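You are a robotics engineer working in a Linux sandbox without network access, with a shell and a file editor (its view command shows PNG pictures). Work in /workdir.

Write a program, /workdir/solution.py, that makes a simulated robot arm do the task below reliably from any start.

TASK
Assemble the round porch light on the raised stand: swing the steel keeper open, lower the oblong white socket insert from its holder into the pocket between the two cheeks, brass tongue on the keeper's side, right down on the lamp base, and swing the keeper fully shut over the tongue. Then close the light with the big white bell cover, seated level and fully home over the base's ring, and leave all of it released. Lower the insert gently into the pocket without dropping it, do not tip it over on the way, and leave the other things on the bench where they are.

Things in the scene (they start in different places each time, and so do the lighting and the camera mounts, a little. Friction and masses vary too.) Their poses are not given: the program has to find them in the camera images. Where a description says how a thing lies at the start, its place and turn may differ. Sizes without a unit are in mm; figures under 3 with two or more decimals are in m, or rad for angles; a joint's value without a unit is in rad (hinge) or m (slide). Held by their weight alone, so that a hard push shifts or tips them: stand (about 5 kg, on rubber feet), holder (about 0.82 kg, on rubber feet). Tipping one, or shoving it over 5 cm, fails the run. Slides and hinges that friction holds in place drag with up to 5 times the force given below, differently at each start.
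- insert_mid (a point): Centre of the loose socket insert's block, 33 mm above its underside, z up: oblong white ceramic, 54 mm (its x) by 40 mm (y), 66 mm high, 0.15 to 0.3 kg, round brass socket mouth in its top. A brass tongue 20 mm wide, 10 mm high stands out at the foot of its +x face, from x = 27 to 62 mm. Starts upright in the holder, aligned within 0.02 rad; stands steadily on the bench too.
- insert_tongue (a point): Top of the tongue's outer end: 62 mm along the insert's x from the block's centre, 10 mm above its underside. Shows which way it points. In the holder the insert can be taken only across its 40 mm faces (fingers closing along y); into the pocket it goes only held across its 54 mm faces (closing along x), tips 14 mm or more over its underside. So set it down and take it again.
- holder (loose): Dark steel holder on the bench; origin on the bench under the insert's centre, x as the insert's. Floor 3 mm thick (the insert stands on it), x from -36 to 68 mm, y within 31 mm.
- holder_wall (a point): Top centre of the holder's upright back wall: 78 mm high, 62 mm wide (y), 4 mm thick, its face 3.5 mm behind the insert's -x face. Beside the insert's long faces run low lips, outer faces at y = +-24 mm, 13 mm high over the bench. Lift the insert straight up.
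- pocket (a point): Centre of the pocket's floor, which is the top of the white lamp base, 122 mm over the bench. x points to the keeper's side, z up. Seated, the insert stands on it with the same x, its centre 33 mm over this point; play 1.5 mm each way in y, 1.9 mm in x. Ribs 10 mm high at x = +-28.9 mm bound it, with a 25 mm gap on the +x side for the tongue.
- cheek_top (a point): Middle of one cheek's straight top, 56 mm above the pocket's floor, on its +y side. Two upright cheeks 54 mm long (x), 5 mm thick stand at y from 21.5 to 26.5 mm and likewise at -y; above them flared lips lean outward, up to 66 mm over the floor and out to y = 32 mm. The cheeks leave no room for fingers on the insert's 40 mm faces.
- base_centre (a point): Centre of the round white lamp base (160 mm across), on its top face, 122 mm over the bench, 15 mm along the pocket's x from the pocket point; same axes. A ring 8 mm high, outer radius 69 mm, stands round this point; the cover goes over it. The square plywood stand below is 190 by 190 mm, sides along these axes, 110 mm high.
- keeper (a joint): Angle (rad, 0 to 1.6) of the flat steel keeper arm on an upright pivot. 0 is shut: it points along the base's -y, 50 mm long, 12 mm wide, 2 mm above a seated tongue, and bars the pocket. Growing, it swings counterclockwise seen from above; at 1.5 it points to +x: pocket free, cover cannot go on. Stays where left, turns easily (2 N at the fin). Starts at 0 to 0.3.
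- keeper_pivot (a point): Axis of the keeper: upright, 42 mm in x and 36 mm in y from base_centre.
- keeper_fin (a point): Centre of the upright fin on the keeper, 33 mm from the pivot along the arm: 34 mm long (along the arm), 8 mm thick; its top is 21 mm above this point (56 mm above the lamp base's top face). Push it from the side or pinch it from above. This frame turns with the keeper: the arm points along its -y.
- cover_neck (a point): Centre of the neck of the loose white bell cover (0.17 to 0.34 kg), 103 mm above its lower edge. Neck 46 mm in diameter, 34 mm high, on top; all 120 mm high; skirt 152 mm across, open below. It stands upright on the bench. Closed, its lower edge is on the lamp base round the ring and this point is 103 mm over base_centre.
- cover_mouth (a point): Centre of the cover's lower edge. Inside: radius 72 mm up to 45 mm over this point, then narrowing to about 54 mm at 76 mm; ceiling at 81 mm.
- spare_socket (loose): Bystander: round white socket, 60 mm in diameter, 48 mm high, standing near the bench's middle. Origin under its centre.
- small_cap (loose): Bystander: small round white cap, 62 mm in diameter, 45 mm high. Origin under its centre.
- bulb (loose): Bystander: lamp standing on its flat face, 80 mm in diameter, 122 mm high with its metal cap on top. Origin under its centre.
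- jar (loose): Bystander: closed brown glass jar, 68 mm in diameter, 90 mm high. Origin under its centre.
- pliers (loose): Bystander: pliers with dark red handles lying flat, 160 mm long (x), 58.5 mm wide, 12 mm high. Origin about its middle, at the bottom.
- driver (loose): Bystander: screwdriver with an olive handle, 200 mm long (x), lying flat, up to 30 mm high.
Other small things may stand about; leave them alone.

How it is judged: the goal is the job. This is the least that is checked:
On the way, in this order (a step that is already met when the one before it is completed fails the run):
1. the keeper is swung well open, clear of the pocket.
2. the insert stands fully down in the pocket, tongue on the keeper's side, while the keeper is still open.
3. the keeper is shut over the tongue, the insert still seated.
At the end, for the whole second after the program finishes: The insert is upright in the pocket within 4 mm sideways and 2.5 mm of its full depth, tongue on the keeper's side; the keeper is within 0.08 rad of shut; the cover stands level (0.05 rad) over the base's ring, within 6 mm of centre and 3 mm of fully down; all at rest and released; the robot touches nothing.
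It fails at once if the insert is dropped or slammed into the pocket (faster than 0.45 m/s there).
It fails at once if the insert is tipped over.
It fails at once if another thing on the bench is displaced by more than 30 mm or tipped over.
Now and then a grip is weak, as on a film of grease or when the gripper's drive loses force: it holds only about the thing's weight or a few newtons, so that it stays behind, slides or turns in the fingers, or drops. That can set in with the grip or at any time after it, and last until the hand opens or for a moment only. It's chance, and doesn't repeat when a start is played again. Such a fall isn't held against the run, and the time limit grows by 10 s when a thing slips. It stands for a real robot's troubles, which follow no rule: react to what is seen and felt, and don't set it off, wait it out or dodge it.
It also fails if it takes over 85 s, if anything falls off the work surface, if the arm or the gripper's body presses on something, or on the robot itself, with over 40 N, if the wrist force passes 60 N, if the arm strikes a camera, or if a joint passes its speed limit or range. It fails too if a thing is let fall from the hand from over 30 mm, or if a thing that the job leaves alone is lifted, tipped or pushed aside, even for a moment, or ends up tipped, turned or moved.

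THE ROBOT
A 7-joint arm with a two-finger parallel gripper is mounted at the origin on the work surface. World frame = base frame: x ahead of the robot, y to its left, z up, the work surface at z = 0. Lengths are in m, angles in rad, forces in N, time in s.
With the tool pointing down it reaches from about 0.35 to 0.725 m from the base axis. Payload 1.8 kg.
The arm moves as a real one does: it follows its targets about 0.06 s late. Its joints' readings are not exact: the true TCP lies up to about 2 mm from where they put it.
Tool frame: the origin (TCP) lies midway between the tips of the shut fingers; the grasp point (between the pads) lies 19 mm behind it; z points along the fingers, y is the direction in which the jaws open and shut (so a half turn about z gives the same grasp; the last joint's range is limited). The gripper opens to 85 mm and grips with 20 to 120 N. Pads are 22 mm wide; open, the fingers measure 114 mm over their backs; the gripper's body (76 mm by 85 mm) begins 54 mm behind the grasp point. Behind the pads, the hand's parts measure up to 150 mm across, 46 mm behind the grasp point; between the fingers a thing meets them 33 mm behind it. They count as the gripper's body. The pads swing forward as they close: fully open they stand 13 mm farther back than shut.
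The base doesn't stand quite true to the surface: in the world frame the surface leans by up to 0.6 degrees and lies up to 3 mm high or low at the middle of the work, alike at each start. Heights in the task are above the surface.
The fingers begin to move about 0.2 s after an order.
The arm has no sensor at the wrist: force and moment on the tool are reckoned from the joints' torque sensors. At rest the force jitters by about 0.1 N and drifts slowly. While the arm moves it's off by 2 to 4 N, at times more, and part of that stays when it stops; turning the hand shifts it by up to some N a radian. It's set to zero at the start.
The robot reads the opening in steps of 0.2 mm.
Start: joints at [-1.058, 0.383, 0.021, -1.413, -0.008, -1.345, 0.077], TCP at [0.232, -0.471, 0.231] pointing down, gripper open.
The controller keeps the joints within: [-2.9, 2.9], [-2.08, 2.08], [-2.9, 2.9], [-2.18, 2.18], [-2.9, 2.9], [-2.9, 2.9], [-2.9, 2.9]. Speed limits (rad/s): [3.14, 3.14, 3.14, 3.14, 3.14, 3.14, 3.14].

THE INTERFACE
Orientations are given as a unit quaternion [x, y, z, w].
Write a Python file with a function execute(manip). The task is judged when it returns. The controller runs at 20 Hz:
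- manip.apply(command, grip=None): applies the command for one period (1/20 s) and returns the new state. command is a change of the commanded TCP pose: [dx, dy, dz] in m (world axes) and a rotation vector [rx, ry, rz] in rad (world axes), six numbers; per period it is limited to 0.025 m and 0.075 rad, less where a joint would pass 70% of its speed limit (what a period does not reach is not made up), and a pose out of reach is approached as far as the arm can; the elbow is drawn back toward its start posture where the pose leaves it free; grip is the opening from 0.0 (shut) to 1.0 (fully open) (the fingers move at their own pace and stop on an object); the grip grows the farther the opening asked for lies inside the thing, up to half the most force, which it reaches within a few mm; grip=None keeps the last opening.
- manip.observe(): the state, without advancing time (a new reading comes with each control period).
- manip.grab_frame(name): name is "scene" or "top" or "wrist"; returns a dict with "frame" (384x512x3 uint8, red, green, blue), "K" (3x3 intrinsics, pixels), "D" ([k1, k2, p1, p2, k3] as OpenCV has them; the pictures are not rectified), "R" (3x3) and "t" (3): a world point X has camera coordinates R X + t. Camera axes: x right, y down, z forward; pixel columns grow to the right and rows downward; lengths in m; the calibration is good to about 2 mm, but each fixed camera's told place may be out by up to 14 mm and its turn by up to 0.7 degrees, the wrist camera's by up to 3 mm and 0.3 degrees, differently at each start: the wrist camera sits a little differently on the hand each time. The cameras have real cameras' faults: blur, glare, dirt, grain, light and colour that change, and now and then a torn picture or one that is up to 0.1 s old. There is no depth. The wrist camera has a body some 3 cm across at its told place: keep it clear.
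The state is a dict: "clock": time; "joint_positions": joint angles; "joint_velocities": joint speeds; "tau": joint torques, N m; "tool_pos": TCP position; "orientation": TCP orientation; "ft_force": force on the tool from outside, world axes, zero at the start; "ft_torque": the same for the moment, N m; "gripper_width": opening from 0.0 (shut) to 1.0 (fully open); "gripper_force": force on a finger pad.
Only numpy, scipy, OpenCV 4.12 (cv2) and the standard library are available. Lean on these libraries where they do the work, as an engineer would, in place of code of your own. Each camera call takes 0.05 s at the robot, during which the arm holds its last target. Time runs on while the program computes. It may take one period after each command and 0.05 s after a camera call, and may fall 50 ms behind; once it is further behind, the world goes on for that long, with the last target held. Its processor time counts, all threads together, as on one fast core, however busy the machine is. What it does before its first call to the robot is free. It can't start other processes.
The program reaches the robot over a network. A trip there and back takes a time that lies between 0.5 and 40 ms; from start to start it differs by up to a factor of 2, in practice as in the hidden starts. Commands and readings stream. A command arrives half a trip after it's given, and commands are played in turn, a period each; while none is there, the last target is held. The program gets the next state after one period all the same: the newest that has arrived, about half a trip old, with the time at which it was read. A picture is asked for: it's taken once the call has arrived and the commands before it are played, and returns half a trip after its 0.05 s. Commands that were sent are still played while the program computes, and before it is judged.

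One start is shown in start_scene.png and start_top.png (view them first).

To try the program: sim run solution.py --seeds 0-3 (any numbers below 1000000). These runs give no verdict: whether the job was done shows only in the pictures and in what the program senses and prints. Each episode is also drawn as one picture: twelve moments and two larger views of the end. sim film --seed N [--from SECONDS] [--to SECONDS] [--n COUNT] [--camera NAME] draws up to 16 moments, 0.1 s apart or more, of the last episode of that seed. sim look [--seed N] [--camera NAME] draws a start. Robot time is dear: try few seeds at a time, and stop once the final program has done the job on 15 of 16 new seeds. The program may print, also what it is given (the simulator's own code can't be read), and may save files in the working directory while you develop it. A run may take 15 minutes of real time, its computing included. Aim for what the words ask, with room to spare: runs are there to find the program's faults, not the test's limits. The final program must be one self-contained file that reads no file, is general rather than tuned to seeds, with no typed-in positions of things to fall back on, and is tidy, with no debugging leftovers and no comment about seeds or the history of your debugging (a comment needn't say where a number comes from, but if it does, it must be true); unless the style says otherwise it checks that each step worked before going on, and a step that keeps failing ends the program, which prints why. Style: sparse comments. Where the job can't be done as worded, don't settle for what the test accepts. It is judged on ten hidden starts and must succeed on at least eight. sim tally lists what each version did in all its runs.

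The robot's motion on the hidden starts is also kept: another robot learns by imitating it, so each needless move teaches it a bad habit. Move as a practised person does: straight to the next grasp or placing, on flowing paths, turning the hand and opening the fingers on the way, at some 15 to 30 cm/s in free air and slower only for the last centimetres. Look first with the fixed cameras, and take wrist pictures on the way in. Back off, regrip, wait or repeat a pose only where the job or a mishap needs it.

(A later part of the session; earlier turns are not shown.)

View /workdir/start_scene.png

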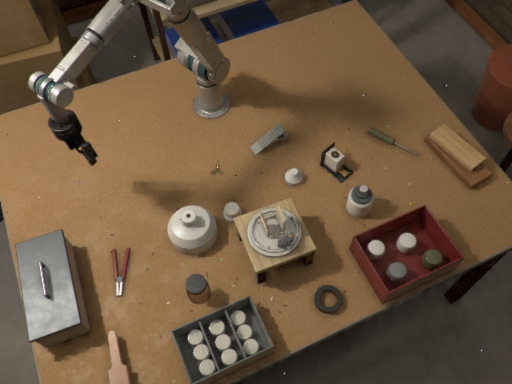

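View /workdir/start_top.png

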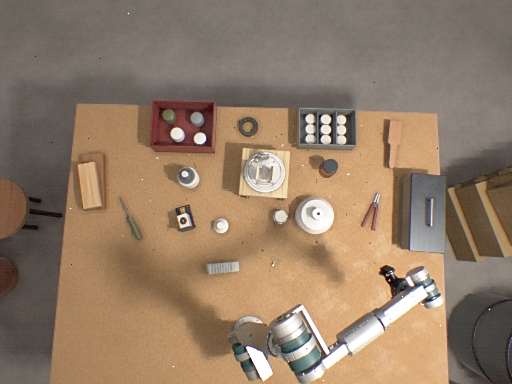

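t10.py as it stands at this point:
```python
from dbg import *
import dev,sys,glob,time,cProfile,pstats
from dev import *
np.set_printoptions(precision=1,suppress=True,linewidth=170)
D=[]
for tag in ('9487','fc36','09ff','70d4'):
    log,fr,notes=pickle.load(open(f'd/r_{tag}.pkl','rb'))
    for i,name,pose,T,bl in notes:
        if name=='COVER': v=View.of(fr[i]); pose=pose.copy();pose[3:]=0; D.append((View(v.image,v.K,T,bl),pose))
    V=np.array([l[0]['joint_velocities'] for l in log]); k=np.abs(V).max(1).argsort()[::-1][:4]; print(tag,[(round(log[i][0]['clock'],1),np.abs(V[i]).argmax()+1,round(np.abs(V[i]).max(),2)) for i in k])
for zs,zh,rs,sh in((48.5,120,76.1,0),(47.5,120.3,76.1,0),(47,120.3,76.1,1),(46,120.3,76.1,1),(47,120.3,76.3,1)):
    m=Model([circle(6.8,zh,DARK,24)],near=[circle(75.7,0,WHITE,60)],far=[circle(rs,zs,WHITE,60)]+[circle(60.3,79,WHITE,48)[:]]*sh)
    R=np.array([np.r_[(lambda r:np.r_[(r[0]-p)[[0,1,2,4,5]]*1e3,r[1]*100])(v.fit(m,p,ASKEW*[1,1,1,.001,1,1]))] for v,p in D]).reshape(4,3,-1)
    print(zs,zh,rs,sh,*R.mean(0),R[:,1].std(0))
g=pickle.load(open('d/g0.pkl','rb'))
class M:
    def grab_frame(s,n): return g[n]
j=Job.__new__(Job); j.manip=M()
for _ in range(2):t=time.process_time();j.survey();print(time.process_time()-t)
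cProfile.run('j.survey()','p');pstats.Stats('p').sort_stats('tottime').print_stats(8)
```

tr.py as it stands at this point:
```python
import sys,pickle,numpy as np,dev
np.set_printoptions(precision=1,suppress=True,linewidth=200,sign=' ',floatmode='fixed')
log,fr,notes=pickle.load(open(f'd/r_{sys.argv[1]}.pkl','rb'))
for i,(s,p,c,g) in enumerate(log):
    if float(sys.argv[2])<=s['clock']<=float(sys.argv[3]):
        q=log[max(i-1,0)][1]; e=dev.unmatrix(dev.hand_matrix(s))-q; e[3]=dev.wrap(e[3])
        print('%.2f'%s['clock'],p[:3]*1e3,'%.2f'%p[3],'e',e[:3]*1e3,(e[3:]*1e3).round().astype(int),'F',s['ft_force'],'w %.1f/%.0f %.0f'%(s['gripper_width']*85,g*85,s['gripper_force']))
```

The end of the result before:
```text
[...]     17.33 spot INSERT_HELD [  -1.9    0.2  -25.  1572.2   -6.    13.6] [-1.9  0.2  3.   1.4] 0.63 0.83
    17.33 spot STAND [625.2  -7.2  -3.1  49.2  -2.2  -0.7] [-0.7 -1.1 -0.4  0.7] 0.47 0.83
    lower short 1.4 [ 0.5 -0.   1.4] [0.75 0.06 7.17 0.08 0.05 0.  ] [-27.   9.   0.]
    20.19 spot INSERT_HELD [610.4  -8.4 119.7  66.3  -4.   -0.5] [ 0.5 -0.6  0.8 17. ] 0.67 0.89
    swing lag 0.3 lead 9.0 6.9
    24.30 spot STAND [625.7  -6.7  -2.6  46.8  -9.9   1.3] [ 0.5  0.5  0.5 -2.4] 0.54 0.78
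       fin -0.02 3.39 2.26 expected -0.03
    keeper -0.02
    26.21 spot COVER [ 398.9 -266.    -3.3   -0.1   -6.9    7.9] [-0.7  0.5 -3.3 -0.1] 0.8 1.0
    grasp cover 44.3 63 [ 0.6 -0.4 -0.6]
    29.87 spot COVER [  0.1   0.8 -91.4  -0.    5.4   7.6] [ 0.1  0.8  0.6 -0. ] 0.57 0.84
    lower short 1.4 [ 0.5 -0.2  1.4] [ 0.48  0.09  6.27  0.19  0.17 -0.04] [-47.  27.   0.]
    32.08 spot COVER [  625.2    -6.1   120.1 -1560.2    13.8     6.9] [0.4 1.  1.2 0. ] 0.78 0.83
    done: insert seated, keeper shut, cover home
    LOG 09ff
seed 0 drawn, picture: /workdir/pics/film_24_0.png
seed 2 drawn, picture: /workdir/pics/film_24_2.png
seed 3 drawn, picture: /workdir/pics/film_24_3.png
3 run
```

```bash
cd /workdir && sed -n 316,642p dev.py
```

```text
    return angles[np.argmax(scores * (1 + 0.35 * np.exp(-((angles - expected) / 0.15) ** 2)))]


# ---------------------------------------------------------------- motion

PERIOD = 0.05
START_TCP = (0.232, -0.471, 0.2315)
SPEED, CLIMB_SPEED, TURN_SPEED, CREEP = 0.28, 0.22, 1.25, 0.025
MAX_TWIST = 2.4
SENSOR_HEIGHT = 0.16
LEVEL = np.array([1, 1, 0, 1, 1, 1])


class Mishap(Exception):
    """A step did not work out; it may be tried again."""


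class Failure(Exception):
    """The job cannot go on."""


def profile(duration, ramp=0.35):
    """Shares of a move for each period: steady speed between smooth ramps."""
    flat = max(duration / PERIOD, 1.0)
    steady = np.r_[np.ones(int(flat)), flat % 1]
    shares = np.convolve(steady, np.hanning(round(ramp / PERIOD) + 2)[1:-1])
    return shares / shares.sum()


def duration_of(change, speed):
    size = np.linalg.norm(change[:3])
    return max(size / speed, np.sqrt(size / 1.0), np.linalg.norm(change[3:]) / TURN_SPEED)


def hand_matrix(state):
    m = np.eye(4)
    m[:3, :3] = Rotation.from_quat(state["orientation"]).as_matrix() * [1, -1, -1]
    m[:3, 3] = state["tool_pos"]
    return m


def bearing(point):
    return np.arctan2(point[1], point[0])


def allowed_yaw(yaw, point):
    return np.clip(yaw, bearing(point) - MAX_TWIST, bearing(point) + MAX_TWIST)


def leaned(pose):
    """Far out, the hand leans back toward the base so that the elbow stays bent."""
    tilt = np.clip((np.hypot(*pose[:2]) - 0.69) / 0.3, 0, 0.2)
    side = bearing(pose) - pose[3]
    return np.r_[pose[:4], -tilt * np.cos(side), tilt * np.sin(side)]


class Arm:
    """Plays overlapping smooth moves, watching the wrist force and the grip."""

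    def __init__(self, manip):
        self.manip = manip
        self.state = manip.observe()
        self.pose = pose_of(*START_TCP, unmatrix(hand_matrix(self.state))[3])
        self.plan = np.zeros((0, 6))
        self.loads = [self.load] * 8
        self.opening = FULL_OPENING
        self.held_width = None

    @property
    def goal(self):
        return self.pose + self.plan.sum(0)

    @property
    def width(self):
        return self.state["gripper_width"] * FULL_OPENING

    @property
    def position(self):
        return np.array(self.state["tool_pos"])

    @property
    def load(self):
        return np.r_[self.state["ft_force"], self.state["ft_torque"]]

    @property
    def push(self):
        """Recent rise of the force and moment on the tool."""
        return self.loads[-1] - np.median(self.loads[:5], axis=0)

    def add(self, steps, start=0):
        start = max(start, 0)
        missing = start + len(steps) - len(self.plan)
        self.plan = np.pad(self.plan, ((0, max(missing, 0)), (0, 0)))
        self.plan[start:start + len(steps)] += steps

    def move(self, change, speed=SPEED, start=0, ramp=0.35):
        self.add(np.outer(profile(duration_of(change, speed), ramp), change), start)

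    def then(self, change, speed=SPEED, overlap=3, ramp=0.35):
        self.move(change, speed, len(self.plan) - overlap, ramp)

    def step(self, touching=False):
        change, self.plan = self.plan[:1].sum(0), self.plan[1:]
        before, self.pose = matrix(self.pose), self.pose + change
        turn = Rotation.from_matrix(matrix(self.pose)[:3, :3] @ before[:3, :3].T).as_rotvec()
        command = np.r_[change[:3], turn] + (0 if touching else self.trim(before, change))
        self.state = self.manip.apply(command, float(np.clip(self.opening / FULL_OPENING, 0, 1)))
        self.loads = self.loads[1:] + [self.load]
        if self.held_width and self.width < self.held_width - 4 * MM:
            self.held_width = None
            self.plan = np.outer(np.linspace(1, 0, 7)[1:], change)
            raise Mishap("it slipped out of the fingers")

    def trim(self, due, change):
        """Slow pull toward the planned pose; a quicker one would set the soft arm swaying."""
        real = hand_matrix(self.state)
        error = np.r_[due[:3, 3] - real[:3, 3], Rotation.from_matrix(due[:3, :3] @ real[:3, :3].T).as_rotvec()]
        across, upward, turning = np.hypot(*change[:2]) / MM, change[2] / MM, np.abs(change[3:]).sum() / 0.005
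        pace = np.array([across, across, upward, across, across, across]) ** 2 + turning ** 2
        return 0.015 * error / (1 + pace)

    def run(self, leave=0, limit=25.0, touching=False):
        """Play the plan up to its last periods; stop if the hand runs into something."""
        while len(self.plan) > leave:
            self.step(touching)
            if np.linalg.norm(self.push[:3]) > limit:
                self.halt()
                raise Mishap("the hand ran into something")

    def wait(self, done, timeout):
        for _ in range(round(timeout / PERIOD)):
            if done():
                break
            self.step(touching=True)

    def halt(self, axes=(1, 1, 1)):
        """Drop the plan and ease the load off."""
        self.plan = np.outer(profile(0, 0.15), pose_of(*(self.position - self.pose[:3]) * axes))

    def touch_down(self, z, speed, narrows=(), tolerance=0.0):
        """Sink toward height z until the load is borne, creeping through the narrows above it.

        Just over a narrow the hand waits for its sway to die down. Returns the height
        of the touch over z, or -inf if nothing was felt.
        """
        rate, patience = 0.0, 20
        while self.goal[2] > z - 9 * MM:
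            over = self.goal[2] - z
            ahead = min([max(over - 4 * MM, 0)] + [max(abs(over - n) - 3 * MM, 0) for n in narrows])
            wanted = min(speed, CREEP + 5 * ahead)
            off = np.linalg.norm(self.position[:2] - self.goal[:2])
            if patience and off > tolerance and any(0.5 * MM < over - n < 5 * MM for n in narrows):
                wanted, patience = 0.0, patience - 1
            rate = min(wanted, rate + 0.02) if self.plan[:1, 2].sum() > -CREEP * PERIOD / 2 else 0.0
            self.add(pose_of(z=-rate * PERIOD)[None])
            self.step(touching=True)
            if self.push[2] > (5 if ahead < 3 * MM else 9):
                self.halt((0, 0, 1))
                return self.position[2] - z
        return -np.inf

    def travel(self, target, floor, ramp=0.6):
        """Go to target along the lowest arch that stays over floor(xy) once it is under way."""
        start, begin = self.goal, max(len(self.plan) - 3, 0)
        level = (target - start) * LEVEL
        shares = profile(duration_of(level, SPEED), ramp)
        done = np.cumsum(shares)
        under_way = np.minimum(done, 1 - done) * np.linalg.norm(level[:2]) > 4 * MM
        need = np.where(under_way, floor(start[:2] + np.outer(done, level[:2])), -1.0)
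        if np.all(start[2] + done * (target[2] - start[2]) >= need):
            return self.move(target - start, SPEED, begin, ramp)
        top = max(need.max() + 6 * MM, start[2], target[2])

        def ascent(z, needs):
            """Steps of the climb from z, and how many of them must come before moving off."""
            rise = (top - z) * profile(duration_of(pose_of(z=top - z), CLIMB_SPEED))
            heights = z + np.cumsum(np.pad(rise, (0, len(needs))))
            return rise, next(k for k in range(len(rise) + 1) if np.all(heights[k:k + len(needs)] >= needs))

        (rise, lead), (fall, lag) = ascent(start[2], need), ascent(target[2], need[::-1])
        self.add(np.outer(rise, pose_of(z=1)), begin)
        self.add(np.outer(shares, level), begin + lead)
        self.add(np.outer(-fall[::-1], pose_of(z=1)), begin + lead + len(shares) + lag - len(fall))

    def nearest_yaw(self, yaw, point, period):
        """Among yaws a period apart, the one nearest the hand's that the last joint allows."""
        options = yaw + period * np.arange(-4, 5)
        excess = np.abs(options - allowed_yaw(options, point))
        return options[np.argmin(np.abs(options - self.goal[3]) + 20 * excess)]


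# ---------------------------------------------------------------- the job

CLUTTER_TOP, HOLDER_TOP, CHEEK_TOP = 125 * MM, 80 * MM, 188 * MM
KEEPER_OPEN, KEEPER_SHUT = 1.54, -0.04
FORK_RADIUS, FORK_HEIGHT, FIN_THICKNESS = 35 * MM, 163 * MM, 8 * MM
INSERT_GRIP, COVER_GRIP = 28 * MM, 92 * MM
TRIES = 4


class Job:
    def __init__(self, manip):
        self.manip = manip
        self.survey()
        self.arm = Arm(manip)
        self.calibrate_wrist()

    # ------------------------------------------------------------ looking

    def fixed_views(self):
        return [View.of(self.manip.grab_frame(name)) for name in ("top", "scene")]

    def survey(self):
        for _ in range(TRIES):
            self.fixed = self.fixed_views()
            stand = locate(self.fixed, LAMP_DISC, STAND_OUTLINE, ALL_YAWS[12:36] / 2, 2)
            self.stand = blend(stand)
            self.sights = {"stand": stand,
                           "holder": locate(self.fixed, INSERT_MOUTH, HOLDER, ALL_YAWS, 5, self.stand),
                           "cover": locate(self.fixed, COVER, COVER, [0], 2, self.stand)}
            missing = [name for name, sights in self.sights.items() if max(s for _, s in sights) < 0.33]
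            if not missing:
                return
        raise Failure("the fixed cameras do not show the " + " or the ".join(missing))

    def calibrate_wrist(self):
        """Find where the wrist camera really sits from the open pads in its picture."""
        spread = np.array([2 * MM, 2 * MM, 2 * MM, 0.0015, 0.0005, 0.0005])
        for _ in range(TRIES):
            view = View.of(self.manip.grab_frame("wrist")).seen_from(hand_matrix(self.manip.observe()))
            pads, agree = view.fit(PADS, pose_of(), spread, (9, 4, 2))
            if agree > 0.6:
                break
        else:
            pads = pose_of()
        self.told_mount, self.mount = view.to_camera, view.to_camera @ matrix(pads)
        print("pads", (pads * 1e3).round(1), agree, (view.eye * 1e3).round(1))  #DBG

    def look(self):
        view = View.of(self.manip.grab_frame("wrist"))
        self.hand = np.linalg.inv(view.to_camera) @ self.told_mount
        blockers = [(self.hand, hand_solids(self.arm.width))]
        self.view = View(view.image, view.K, self.mount @ np.linalg.inv(self.hand), blockers)
        return self.view

    def spot(self, model, guess, reach, turn=0.0, view=None, spread=STANDING, heights=(0,)):
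        """Pose of a thing near the guess in the last wrist picture, or None."""
        view = view or self.view
        yaws = guess[3] + np.arange(-turn, turn + 0.01, 0.05)
        rough, score = max((view.find(model, guess + pose_of(z=z), reach, yaws, 2 * MM) for z in heights),
                           key=lambda found: found[1])
        pose, agree = view.fit(model, rough, spread)
        print(f"{self.arm.state['clock']:.2f} spot", NOTE(view, model, pose), (pose * 1e3).round(1), ((pose - guess)[:4] * 1e3).round(1), round(score, 2), round(agree, 2))  #DBG
        return pose if score + agree > 0.95 else None

    def sight(self, what, read):
        """What read() makes of a new wrist picture; a poor picture is taken again."""
        for _ in range(3):
            self.look()
            found = read()
            if found is not None:
                return found
        raise Mishap(f"the wrist camera does not show the {what} as expected")

    def in_hand(self, model, expected, spread):
        view = self.view.seen_from(self.hand)
        view.blockers = [(np.eye(4), hand_solids(self.arm.width))]
        return self.spot(model, expected, 14 * MM, 0, view, spread, np.arange(-25, 6, 5) * MM)

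    def on_stand(self, point):
        return carry(matrix(self.stand), point)

    # ------------------------------------------------------------ common moves

    def floor(self, hang=0.0, radius=0.06, top=CLUTTER_TOP):
        """Least height for the fingertips, with a load of this radius hanging under them."""
        def heights(path):
            near = np.linalg.norm(path - self.stand[:2], axis=1) < radius + 0.06
            return np.where(near, CHEEK_TOP + self.stand[2], top) + hang + 8 * MM
        return heights

    def go(self, target, floor=None, opening=None, ramp=0.6):
        arm = self.arm
        arm.travel(leaned(target), floor or self.floor(), ramp)
        arm.run(leave=len(arm.plan) * 2 // 3)
        arm.opening = opening or arm.opening
        arm.run(leave=1)

    def rise(self, z):
        self.arm.then(pose_of(z=max(z - self.arm.goal[2], 0)), CLIMB_SPEED)
        self.arm.run(leave=1, limit=np.inf)

    def retry(self, name, attempt, recover):
        """Run a step; after a mishap, recover() prepares the next try or reports the step done."""
        for tries_left in reversed(range(TRIES)):
            try:
                if tries_left < TRIES - 1 and recover():
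                    return
                return attempt()
            except Mishap as mishap:
                print(f"{name}: {mishap}")
                self.arm.run(limit=np.inf)
                if not tries_left:
                    raise Failure(f"{name} keeps failing: {mishap}")

    def grasp(self, what, hand, width):
        arm = self.arm
        change = hand - arm.goal
        arm.move(change * LEVEL, 0.12)
        arm.move(pose_of(z=change[2]), 0.16, start=len(arm.plan) - 11)
        arm.run(leave=3, limit=15)
        arm.opening = width - 10 * MM
        arm.run(limit=15)
        widths = []

        def closed():
            widths.append(arm.width)
            return arm.state["gripper_force"] > 25 or len(widths) > 6 and np.ptp(widths[-3:]) < 0.3 * MM

        arm.wait(closed, 1.2)
        print("grasp", what, round(arm.width * 1e3, 1), round(arm.state["gripper_force"]), ((arm.position - hand[:3]) * 1e3).round(1))  #DBG
        if abs(arm.width - width) > 4 * MM:
            raise Mishap(f"the fingers missed the {what}")
        arm.held_width = arm.width

    def release(self, opening):
        arm = self.arm
```

```bash
cd /workdir && sed -i 's/^for zs,zh,rs,sh in.*/for zs,zh,rs,sh in((48.5,120,76.1,0),(49.5,120,76.1,0),(50.5,120,76.1,0),(51.5,120,76.1,0),(50.5,120,75.8,0),(48.5,120,76.8,0),(48.5,119,76.1,0)):/' t10.py && python3 t10.py 2>&1 | head -14; python3 tr.py 9487 29 34
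```

```text
9487 [(22.9, np.int64(7), np.float64(1.31)), (23.3, np.int64(7), np.float64(1.22)), (23.4, np.int64(7), np.float64(1.21)), (23.3, np.int64(7), np.float64(1.21))]
fc36 [(24.0, np.int64(7), np.float64(1.27)), (24.1, np.int64(7), np.float64(1.26)), (24.3, np.int64(7), np.float64(1.22)), (24.1, np.int64(7), np.float64(1.22))]
09ff [(23.4, np.int64(7), np.float64(1.21)), (23.5, np.int64(7), np.float64(1.2)), (23.4, np.int64(7), np.float64(1.2)), (23.4, np.int64(7), np.float64(1.2))]
70d4 [(24.0, np.int64(7), np.float64(1.2)), (24.0, np.int64(7), np.float64(1.2)), (23.9, np.int64(7), np.float64(1.2)), (24.1, np.int64(7), np.float64(1.2))]
48.5 120 76.1 0 [ 0.   0.2 -0.7 -6.5 10.4 97.3] [-0.1  0.  -0.5  8.7  6.  77.6] [-0.   0.3 -0.4 -7.2 13.9 77.1] [0.2 0.  0.9 2.3 3.3 4.1]
49.5 120 76.1 0 [ 0.   0.  -1.5 -6.3  6.6 97.6] [ 0.1  0.  -1.3  1.8  5.2 74.5] [-0.   0.3 -1.2 -6.8 10.7 76.3] [0.2 0.  0.8 1.4 4.  5.6]
50.5 120 76.1 0 [ 0.  -0.1 -2.4 -5.7  2.6 97.3] [ 0.2  0.  -2.2 -3.5  5.6 73.4] [ 0.   0.3 -2.  -6.7  7.3 74. ] [0.2 0.  0.8 1.2 3.  7.5]
51.5 120 76.1 0 [ 0.  -0.3 -3.3 -5.2 -1.5 97.6] [ 0.4  0.  -3.2 -9.6  5.8 68.4] [ 0.   0.3 -2.8 -6.4  4.7 72.9] [0.2 0.1 0.9 1.  3.  7.5]
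50.5 120 75.8 0 [-0.  -0.3 -1.4 -5.9  3.8 96.7] [ 0.5  0.  -1.6 -2.1  5.8 73.7] [-0.  -0.  -1.2 -6.8  7.9 74.2] [0.2 0.  0.8 1.6 3.1 7. ]
48.5 120 76.8 0 [ 0.1  0.7 -3.  -6.3  7.7 98.8] [-0.8  0.  -2.   5.7  5.6 73. ] [ 0.1  1.1 -2.3 -7.1 12.9 75.6] [0.2 0.  0.9 1.3 2.9 7.7]
48.5 119 76.1 0 [ 0.   0.  -0.6 -6.1  6.5 97.6] [ 0.1  0.  -0.3  1.7  5.3 74.5] [-0.   0.2 -0.3 -6.8  9.6 76.4] [0.2 0.  0.8 1.6 3.9 5.6]
0.7115101150000003
0.22033710699999975
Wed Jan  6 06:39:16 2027    p
29.04 [617.6 -73.0 290.4] -1.90 e [-0.2  0.6 -1.0] [-4  3  0] F [ 4.5 -2.7 -4.1] w 44.1/36 62
29.09 [618.0 -72.5 289.9] -1.90 e [-0.0 -0.2 -0.5] [-4  1  1] F [ 4.7 -3.7 -2.8] w 44.1/36 62
29.14 [618.2 -72.3 289.5] -1.90 e [ 0.1 -0.9 -0.2] [-4 -1  2] F [ 4.3 -4.1 -2.7] w 44.1/36 62
29.19 [618.2 -72.2 289.3] -1.90 e [ 0.1 -0.8 -0.0] [-3 -1  1] F [ 4.2 -3.8 -2.9] w 44.1/36 62
29.31 [618.2 -72.2 288.2] -1.90 e [ 0.2 -0.1 -0.1] [-3  0  0] F [ 4.7 -3.3 -3.4] w 44.1/36 62
29.36 [618.2 -72.1 286.2] -1.90 e [ 0.3 -0.4  1.1] [-3 -1  1] F [ 4.4 -3.4 -3.1] w 44.1/36 62
29.41 [618.1 -72.0 283.2] -1.90 e [ 0.9 -0.7  2.6] [-2 -1  4] F [ 4.7 -3.3 -2.8] w 44.1/36 62
29.46 [618.0 -71.9 279.2] -1.90 e [ 1.6 -0.9  2.8] [-2 -1  5] F [ 4.7 -3.3 -2.9] w 44.1/36 62
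29.51 [617.9 -71.8 274.2] -1.90 e [ 2.2 -0.4  2.2] [-1  1  5] F [ 3.7 -2.8 -2.4] w 44.1/36 62
29.56 [617.9 -71.7 268.7] -1.90 e [ 2.4  0.1  2.0] [-1  2  5] F [ 3.8 -2.4 -2.3] w 44.1/36 62
29.61 [617.9 -71.7 263.2] -1.90 e [ 2.1  0.1  1.6] [ 0  1  4] F [ 5.2 -2.7 -4.4] w 44.1/36 62
29.66 [617.9 -71.7 257.7] -1.90 e [ 1.6  0.5  1.5] [ 0  1  3] F [ 5.0 -3.1 -2.2] w 44.1/36 62
29.71 [617.9 -71.7 252.2] -1.90 e [ 1.4  0.6  1.5] [ 0  1  2] F [ 4.9 -2.5 -3.3] w 44.1/36 62
29.76 [617.9 -71.7 246.7] -1.90 e [ 1.3  0.4  1.8] [ 0  1  3] F [ 3.4 -2.0 -2.1] w 44.1/36 62
29.81 [617.9 -71.7 241.2] -1.90 e [ 1.1  0.0  2.3] [ 0  0  4] F [ 4.3 -1.8 -3.3] w 44.1/36 62
29.86 [617.9 -71.7 235.7] -1.90 e [ 1.0 -0.2  2.6] [ 0  0  4] F [ 3.9 -2.9 -2.1] w 44.1/36 62
29.91 [617.9 -71.7 231.0] -1.90 e [ 0.9 -0.1  2.6] [ 0  0  4] F [ 4.0 -2.7 -3.4] w 44.1/36 62
29.96 [617.9 -71.7 227.5] -1.90 e [ 0.7  0.1  2.0] [ 0  1  3] F [ 3.8 -2.2 -2.5] w 44.1/36 62
30.01 [617.9 -71.7 224.9] -1.90 e [ 0.6  0.3  1.4] [ 0  1  2] F [ 5.4 -2.7 -3.7] w 44.1/36 62
30.06 [617.9 -71.7 223.0] -1.90 e [ 0.6  0.2  1.1] [ 0  1  2] F [ 4.5 -4.0 -3.4] w 44.1/36 62
30.11 [617.9 -71.7 221.5] -1.90 e [ 0.6 -0.1  0.9] [ 0  0  2] F [ 4.1 -3.2 -2.8] w 44.1/36 62
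30.16 [617.9 -71.7 220.2] -1.90 e [ 0.7 -0.3  0.8] [ 0  0  2] F [ 5.2 -2.2 -2.5] w 44.1/36 62
30.21 [617.9 -71.7 219.0] -1.90 e [ 0.7 -0.4  0.8] [-1  0  3] F [ 4.2 -2.5 -2.7] w 44.1/36 62
30.26 [617.9 -71.7 217.7] -1.90 e [ 0.6 -0.6  1.5] [-1 -1  3] F [ 4.8 -2.2  1.1] w 44.1/36 62
30.31 [617.9 -71.7 216.5] -1.90 e [ 0.4 -1.0  2.5] [-3 -2  3] F [ 6.1 -3.1  3.8] w 44.1/36 63
30.36 [617.9 -71.7 217.4] -1.90 e [-0.2 -0.6  2.4] [-3  0  1] F [ 4.7 -2.5 -3.3] w 44.1/36 62
30.41 [617.9 -71.7 219.8] -1.90 e [-0.6  0.1 -0.5] [-3  1 -3] F [ 4.7 -2.8 -4.4] w 44.1/36 62
30.46 [617.9 -71.7 222.4] -1.90 e [-0.3  0.1 -2.4] [-3  1 -1] F [ 5.2 -3.1 -2.9] w 44.1/36 62
30.51 [617.6 -71.5 224.6] -1.90 e [-0.3 -0.5 -3.9] [-2 -2 -1] F [ 5.3 -3.1 -3.5] w 44.1/36 62
30.56 [616.9 -70.9 225.9] -1.90 e [-0.8 -0.2 -4.5] [-3  0 -5] F [ 4.1 -3.2 -2.5] w 44.1/36 62
30.61 [616.2 -70.3 226.2] -1.90 e [-0.1 -1.3 -4.8] [-2 -2 -4] F [ 6.1 -2.9 -3.0] w 44.1/36 62
30.66 [615.9 -70.1 226.2] -1.90 e [ 0.1 -2.0 -4.3] [-2 -3 -4] F [ 3.9 -3.2 -2.7] w 44.1/36 62
30.71 [615.9 -70.1 226.2] -1.90 e [ 0.2 -1.3 -3.4] [-2  0 -4] F [ 4.5 -2.3 -1.3] w 44.1/36 62
30.76 [615.9 -70.1 225.2] -1.90 e [ 0.2 -1.4 -2.8] [-2 -2 -3] F [ 3.8 -2.6 -1.5] w 44.1/36 62
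30.81 [615.9 -70.1 223.2] -1.90 e [ 0.3 -1.2 -1.4] [-1 -2 -2] F [ 4.5 -2.7 -1.7] w 44.1/36 62
30.86 [615.9 -70.1 221.7] -1.90 e [ 0.7 -0.6  0.5] [-1  0 -1] F [ 4.5 -2.8 -1.6] w 44.1/36 62
30.91 [615.9 -70.1 220.4] -1.90 e [ 1.5 -0.3  1.1] [ 0  0  2] F [ 3.9 -3.5 -1.8] w 44.1/36 62
30.96 [615.9 -70.1 219.2] -1.90 e [ 2.1  0.2  1.1] [ 1  1  4] F [ 3.5 -3.3 -3.0] w 44.1/36 62
31.01 [615.9 -70.1 217.9] -1.90 e [ 2.4  1.0  1.4] [ 1  3  5] F [ 5.8 -2.6 -0.1] w 44.1/36 62
31.06 [615.9 -70.1 216.7] -1.90 e [ 2.3  1.3  2.4] [ 2  1  6] F [ 5.2 -2.8  1.7] w 44.1/36 62
31.11 [615.9 -70.1 215.4] -1.90 e [ 2.4  2.2  3.0] [ 3  2  7] F [ 5.0 -1.0  4.7] w 44.1/36 63
31.16 [615.9 -70.1 216.5] -1.90 e [ 2.2  1.9  3.9] [ 3  1  7] F [ 5.5 -1.0  6.1] w 44.1/36 63
31.21 [615.9 -70.1 219.1] -1.90 e [ 2.1  1.6  2.8] [ 3  1  7] F [ 5.8 -1.4  4.0] w 44.1/36 63
31.26 [615.9 -70.1 221.9] -1.90 e [ 1.7  1.4  0.4] [ 5  0  7] F [ 7.5 -2.1  0.4] w 44.1/36 62
31.31 [615.7 -70.3 224.0] -1.90 e [ 0.2  0.8 -1.8] [14 -2  2] F [ 5.8 -2.5 -2.6] w 44.1/36 62
31.36 [614.9 -70.9 225.3] -1.90 e [-0.7  1.1 -3.1] [10 -1 -3] F [ 4.3 -2.7 -2.7] w 44.1/36 62
31.41 [614.2 -71.4 225.6] -1.90 e [-0.8  1.9 -3.3] [ 8  1 -5] F [ 4.9 -1.8 -3.2] w 44.1/36 62
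31.46 [613.9 -71.6 225.6] -1.90 e [-0.3  1.4 -2.4] [ 8 -1 -3] F [ 3.3 -2.5 -2.5] w 44.1/36 62
31.51 [613.9 -71.6 225.6] -1.90 e [-0.1  0.8 -1.5] [ 6 -2 -1] F [ 3.9 -2.8 -2.6] w 44.1/36 62
31.56 [613.9 -71.6 224.6] -1.90 e [-0.2  0.8 -1.4] [ 5 -1 -1] F [ 3.5 -2.5 -2.6] w 44.1/36 62
31.61 [613.9 -71.6 222.7] -1.90 e [-0.2  0.6 -0.5] [ 3  0 -2] F [ 3.5 -2.8 -3.0] w 44.1/36 62
31.66 [613.9 -71.6 221.3] -1.90 e [ 0.2  0.3  1.5] [ 3 -1  0] F [ 3.9 -2.9 -2.2] w 44.1/36 62
31.71 [613.9 -71.6 220.1] -1.90 e [ 0.9 -0.1  2.7] [ 2  0  3] F [ 4.6 -2.3 -2.2] w 44.1/36 62
31.76 [613.9 -71.6 218.8] -1.90 e [ 1.6 -0.3  2.8] [ 1  0  5] F [ 3.7 -2.6 -3.1] w 44.1/36 62
31.81 [613.9 -71.6 217.6] -1.90 e [ 2.0 -0.2  2.8] [ 1  2  7] F [ 4.0 -3.2 -1.8] w 44.1/36 62
31.86 [613.9 -71.6 216.3] -1.90 e [ 2.0 -0.1  2.9] [ 0  2  8] F [ 5.8 -3.2 -2.5] w 44.1/36 62
31.91 [613.9 -71.6 215.1] -1.90 e [ 1.7 -0.1  2.9] [ 0  2  7] F [ 5.9 -3.2 -2.5] w 44.1/36 62
31.96 [613.9 -71.6 213.8] -1.90 e [ 1.7  0.0  3.1] [ 0  2  7] F [ 5.4 -2.6 -2.9] w 44.1/36 62
32.01 [613.9 -71.6 212.6] -1.90 e [ 1.6  0.0  3.3] [ 0  2  8] F [ 5.4 -1.9 -2.0] w 44.1/36 62
32.06 [613.9 -71.6 211.3] -1.90 e [ 1.6 -0.1  3.4] [ 0  2  8] F [ 5.1 -2.2 -1.6] w 44.1/36 62
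32.11 [613.9 -71.6 210.1] -1.90 e [ 1.6 -0.2  3.1] [ 0  2  8] F [ 5.8 -2.8 -2.1] w 44.1/36 62
32.16 [613.9 -71.6 208.8] -1.90 e [ 1.8 -0.0  3.1] [-1  3  8] F [ 6.1 -2.4  3.6] w 44.1/36 63
32.21 [613.9 -71.6 209.9] -1.90 e [ 1.8 -0.0  4.3] [-1  3  8] F [ 5.3 -2.3  5.7] w 44.1/72 63
32.26 [613.9 -71.6 212.1] -1.90 e [ 1.8 -0.1  3.2] [-1  3  8] F [ 5.6 -2.3  5.4] w 44.1/72 63
32.31 [613.9 -71.6 213.2] -1.90 e [ 1.7 -0.1  1.1] [-1  2  8] F [ 7.5 -2.1  3.4] w 44.1/72 63
32.36 [613.9 -71.6 213.2] -1.90 e [ 1.6 -0.2  0.1] [-1  2  7] F [ 8.0 -2.0  1.0] w 44.1/72 62
32.41 [613.9 -71.6 213.2] -1.90 e [-0.1 -0.2 -0.4] [ 0  0  1] F [ 6.4 -0.8 -2.5] w 48.8/72 0
32.46 [613.9 -71.6 213.6] -1.90 e [-1.9 -0.5 -0.8] [ 0 -2 -5] F [ 3.8 -2.7 -2.1] w 56.0/72 0
32.51 [613.9 -71.6 215.4] -1.90 e [-2.1 -1.6 -1.0] [ 0 -5 -5] F [ 3.8 -3.6 -2.0] w 63.3/72 0
32.56 [613.9 -71.6 219.5] -1.90 e [-2.1 -1.4 -1.8] [-2 -3 -6] F [ 4.2 -3.6 -1.7] w 70.3/72 0
32.61 [613.9 -71.6 226.4] -1.90 e [-1.9 -2.1 -2.8] [-3 -4 -6] F [ 2.9 -4.5 -1.3] w 72.0/72 0
32.66 [613.9 -71.6 235.6] -1.90 e [-1.5 -2.4 -4.6] [-4 -4 -7] F [ 5.4 -4.0 -1.4] w 72.0/72 0
32.71 [613.9 -71.6 245.8] -1.90 e [-0.9 -2.0 -6.6] [-4 -3 -7] F [ 3.6 -2.0 -0.9] w 72.0/72 0
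32.76 [613.9 -71.6 255.2] -1.90 e [-0.1 -2.2 -7.3] [-4 -3 -6] F [ 3.6 -4.1  0.7] w 72.0/72 0
32.81 [613.9 -71.6 262.3] -1.90 e [ 0.3 -2.5 -6.7] [-4 -4 -4] F [ 3.6 -2.8  0.2] w 72.0/72 0
32.86 [613.9 -71.6 266.6] -1.90 e [ 0.6 -2.5 -5.7] [-4 -4 -2] F [ 3.5 -3.0 -0.1] w 72.0/72 0
32.91 [613.9 -71.6 268.6] -1.90 e [ 0.7 -2.4 -4.7] [-3 -4 -1] F [ 3.7 -3.3  0.0] w 72.0/72 0
32.96 [613.9 -71.6 269.1] -1.90 e [ 0.6 -2.1 -3.7] [-3 -3 -1] F [ 4.8 -3.4  0.1] w 72.0/72 0
```

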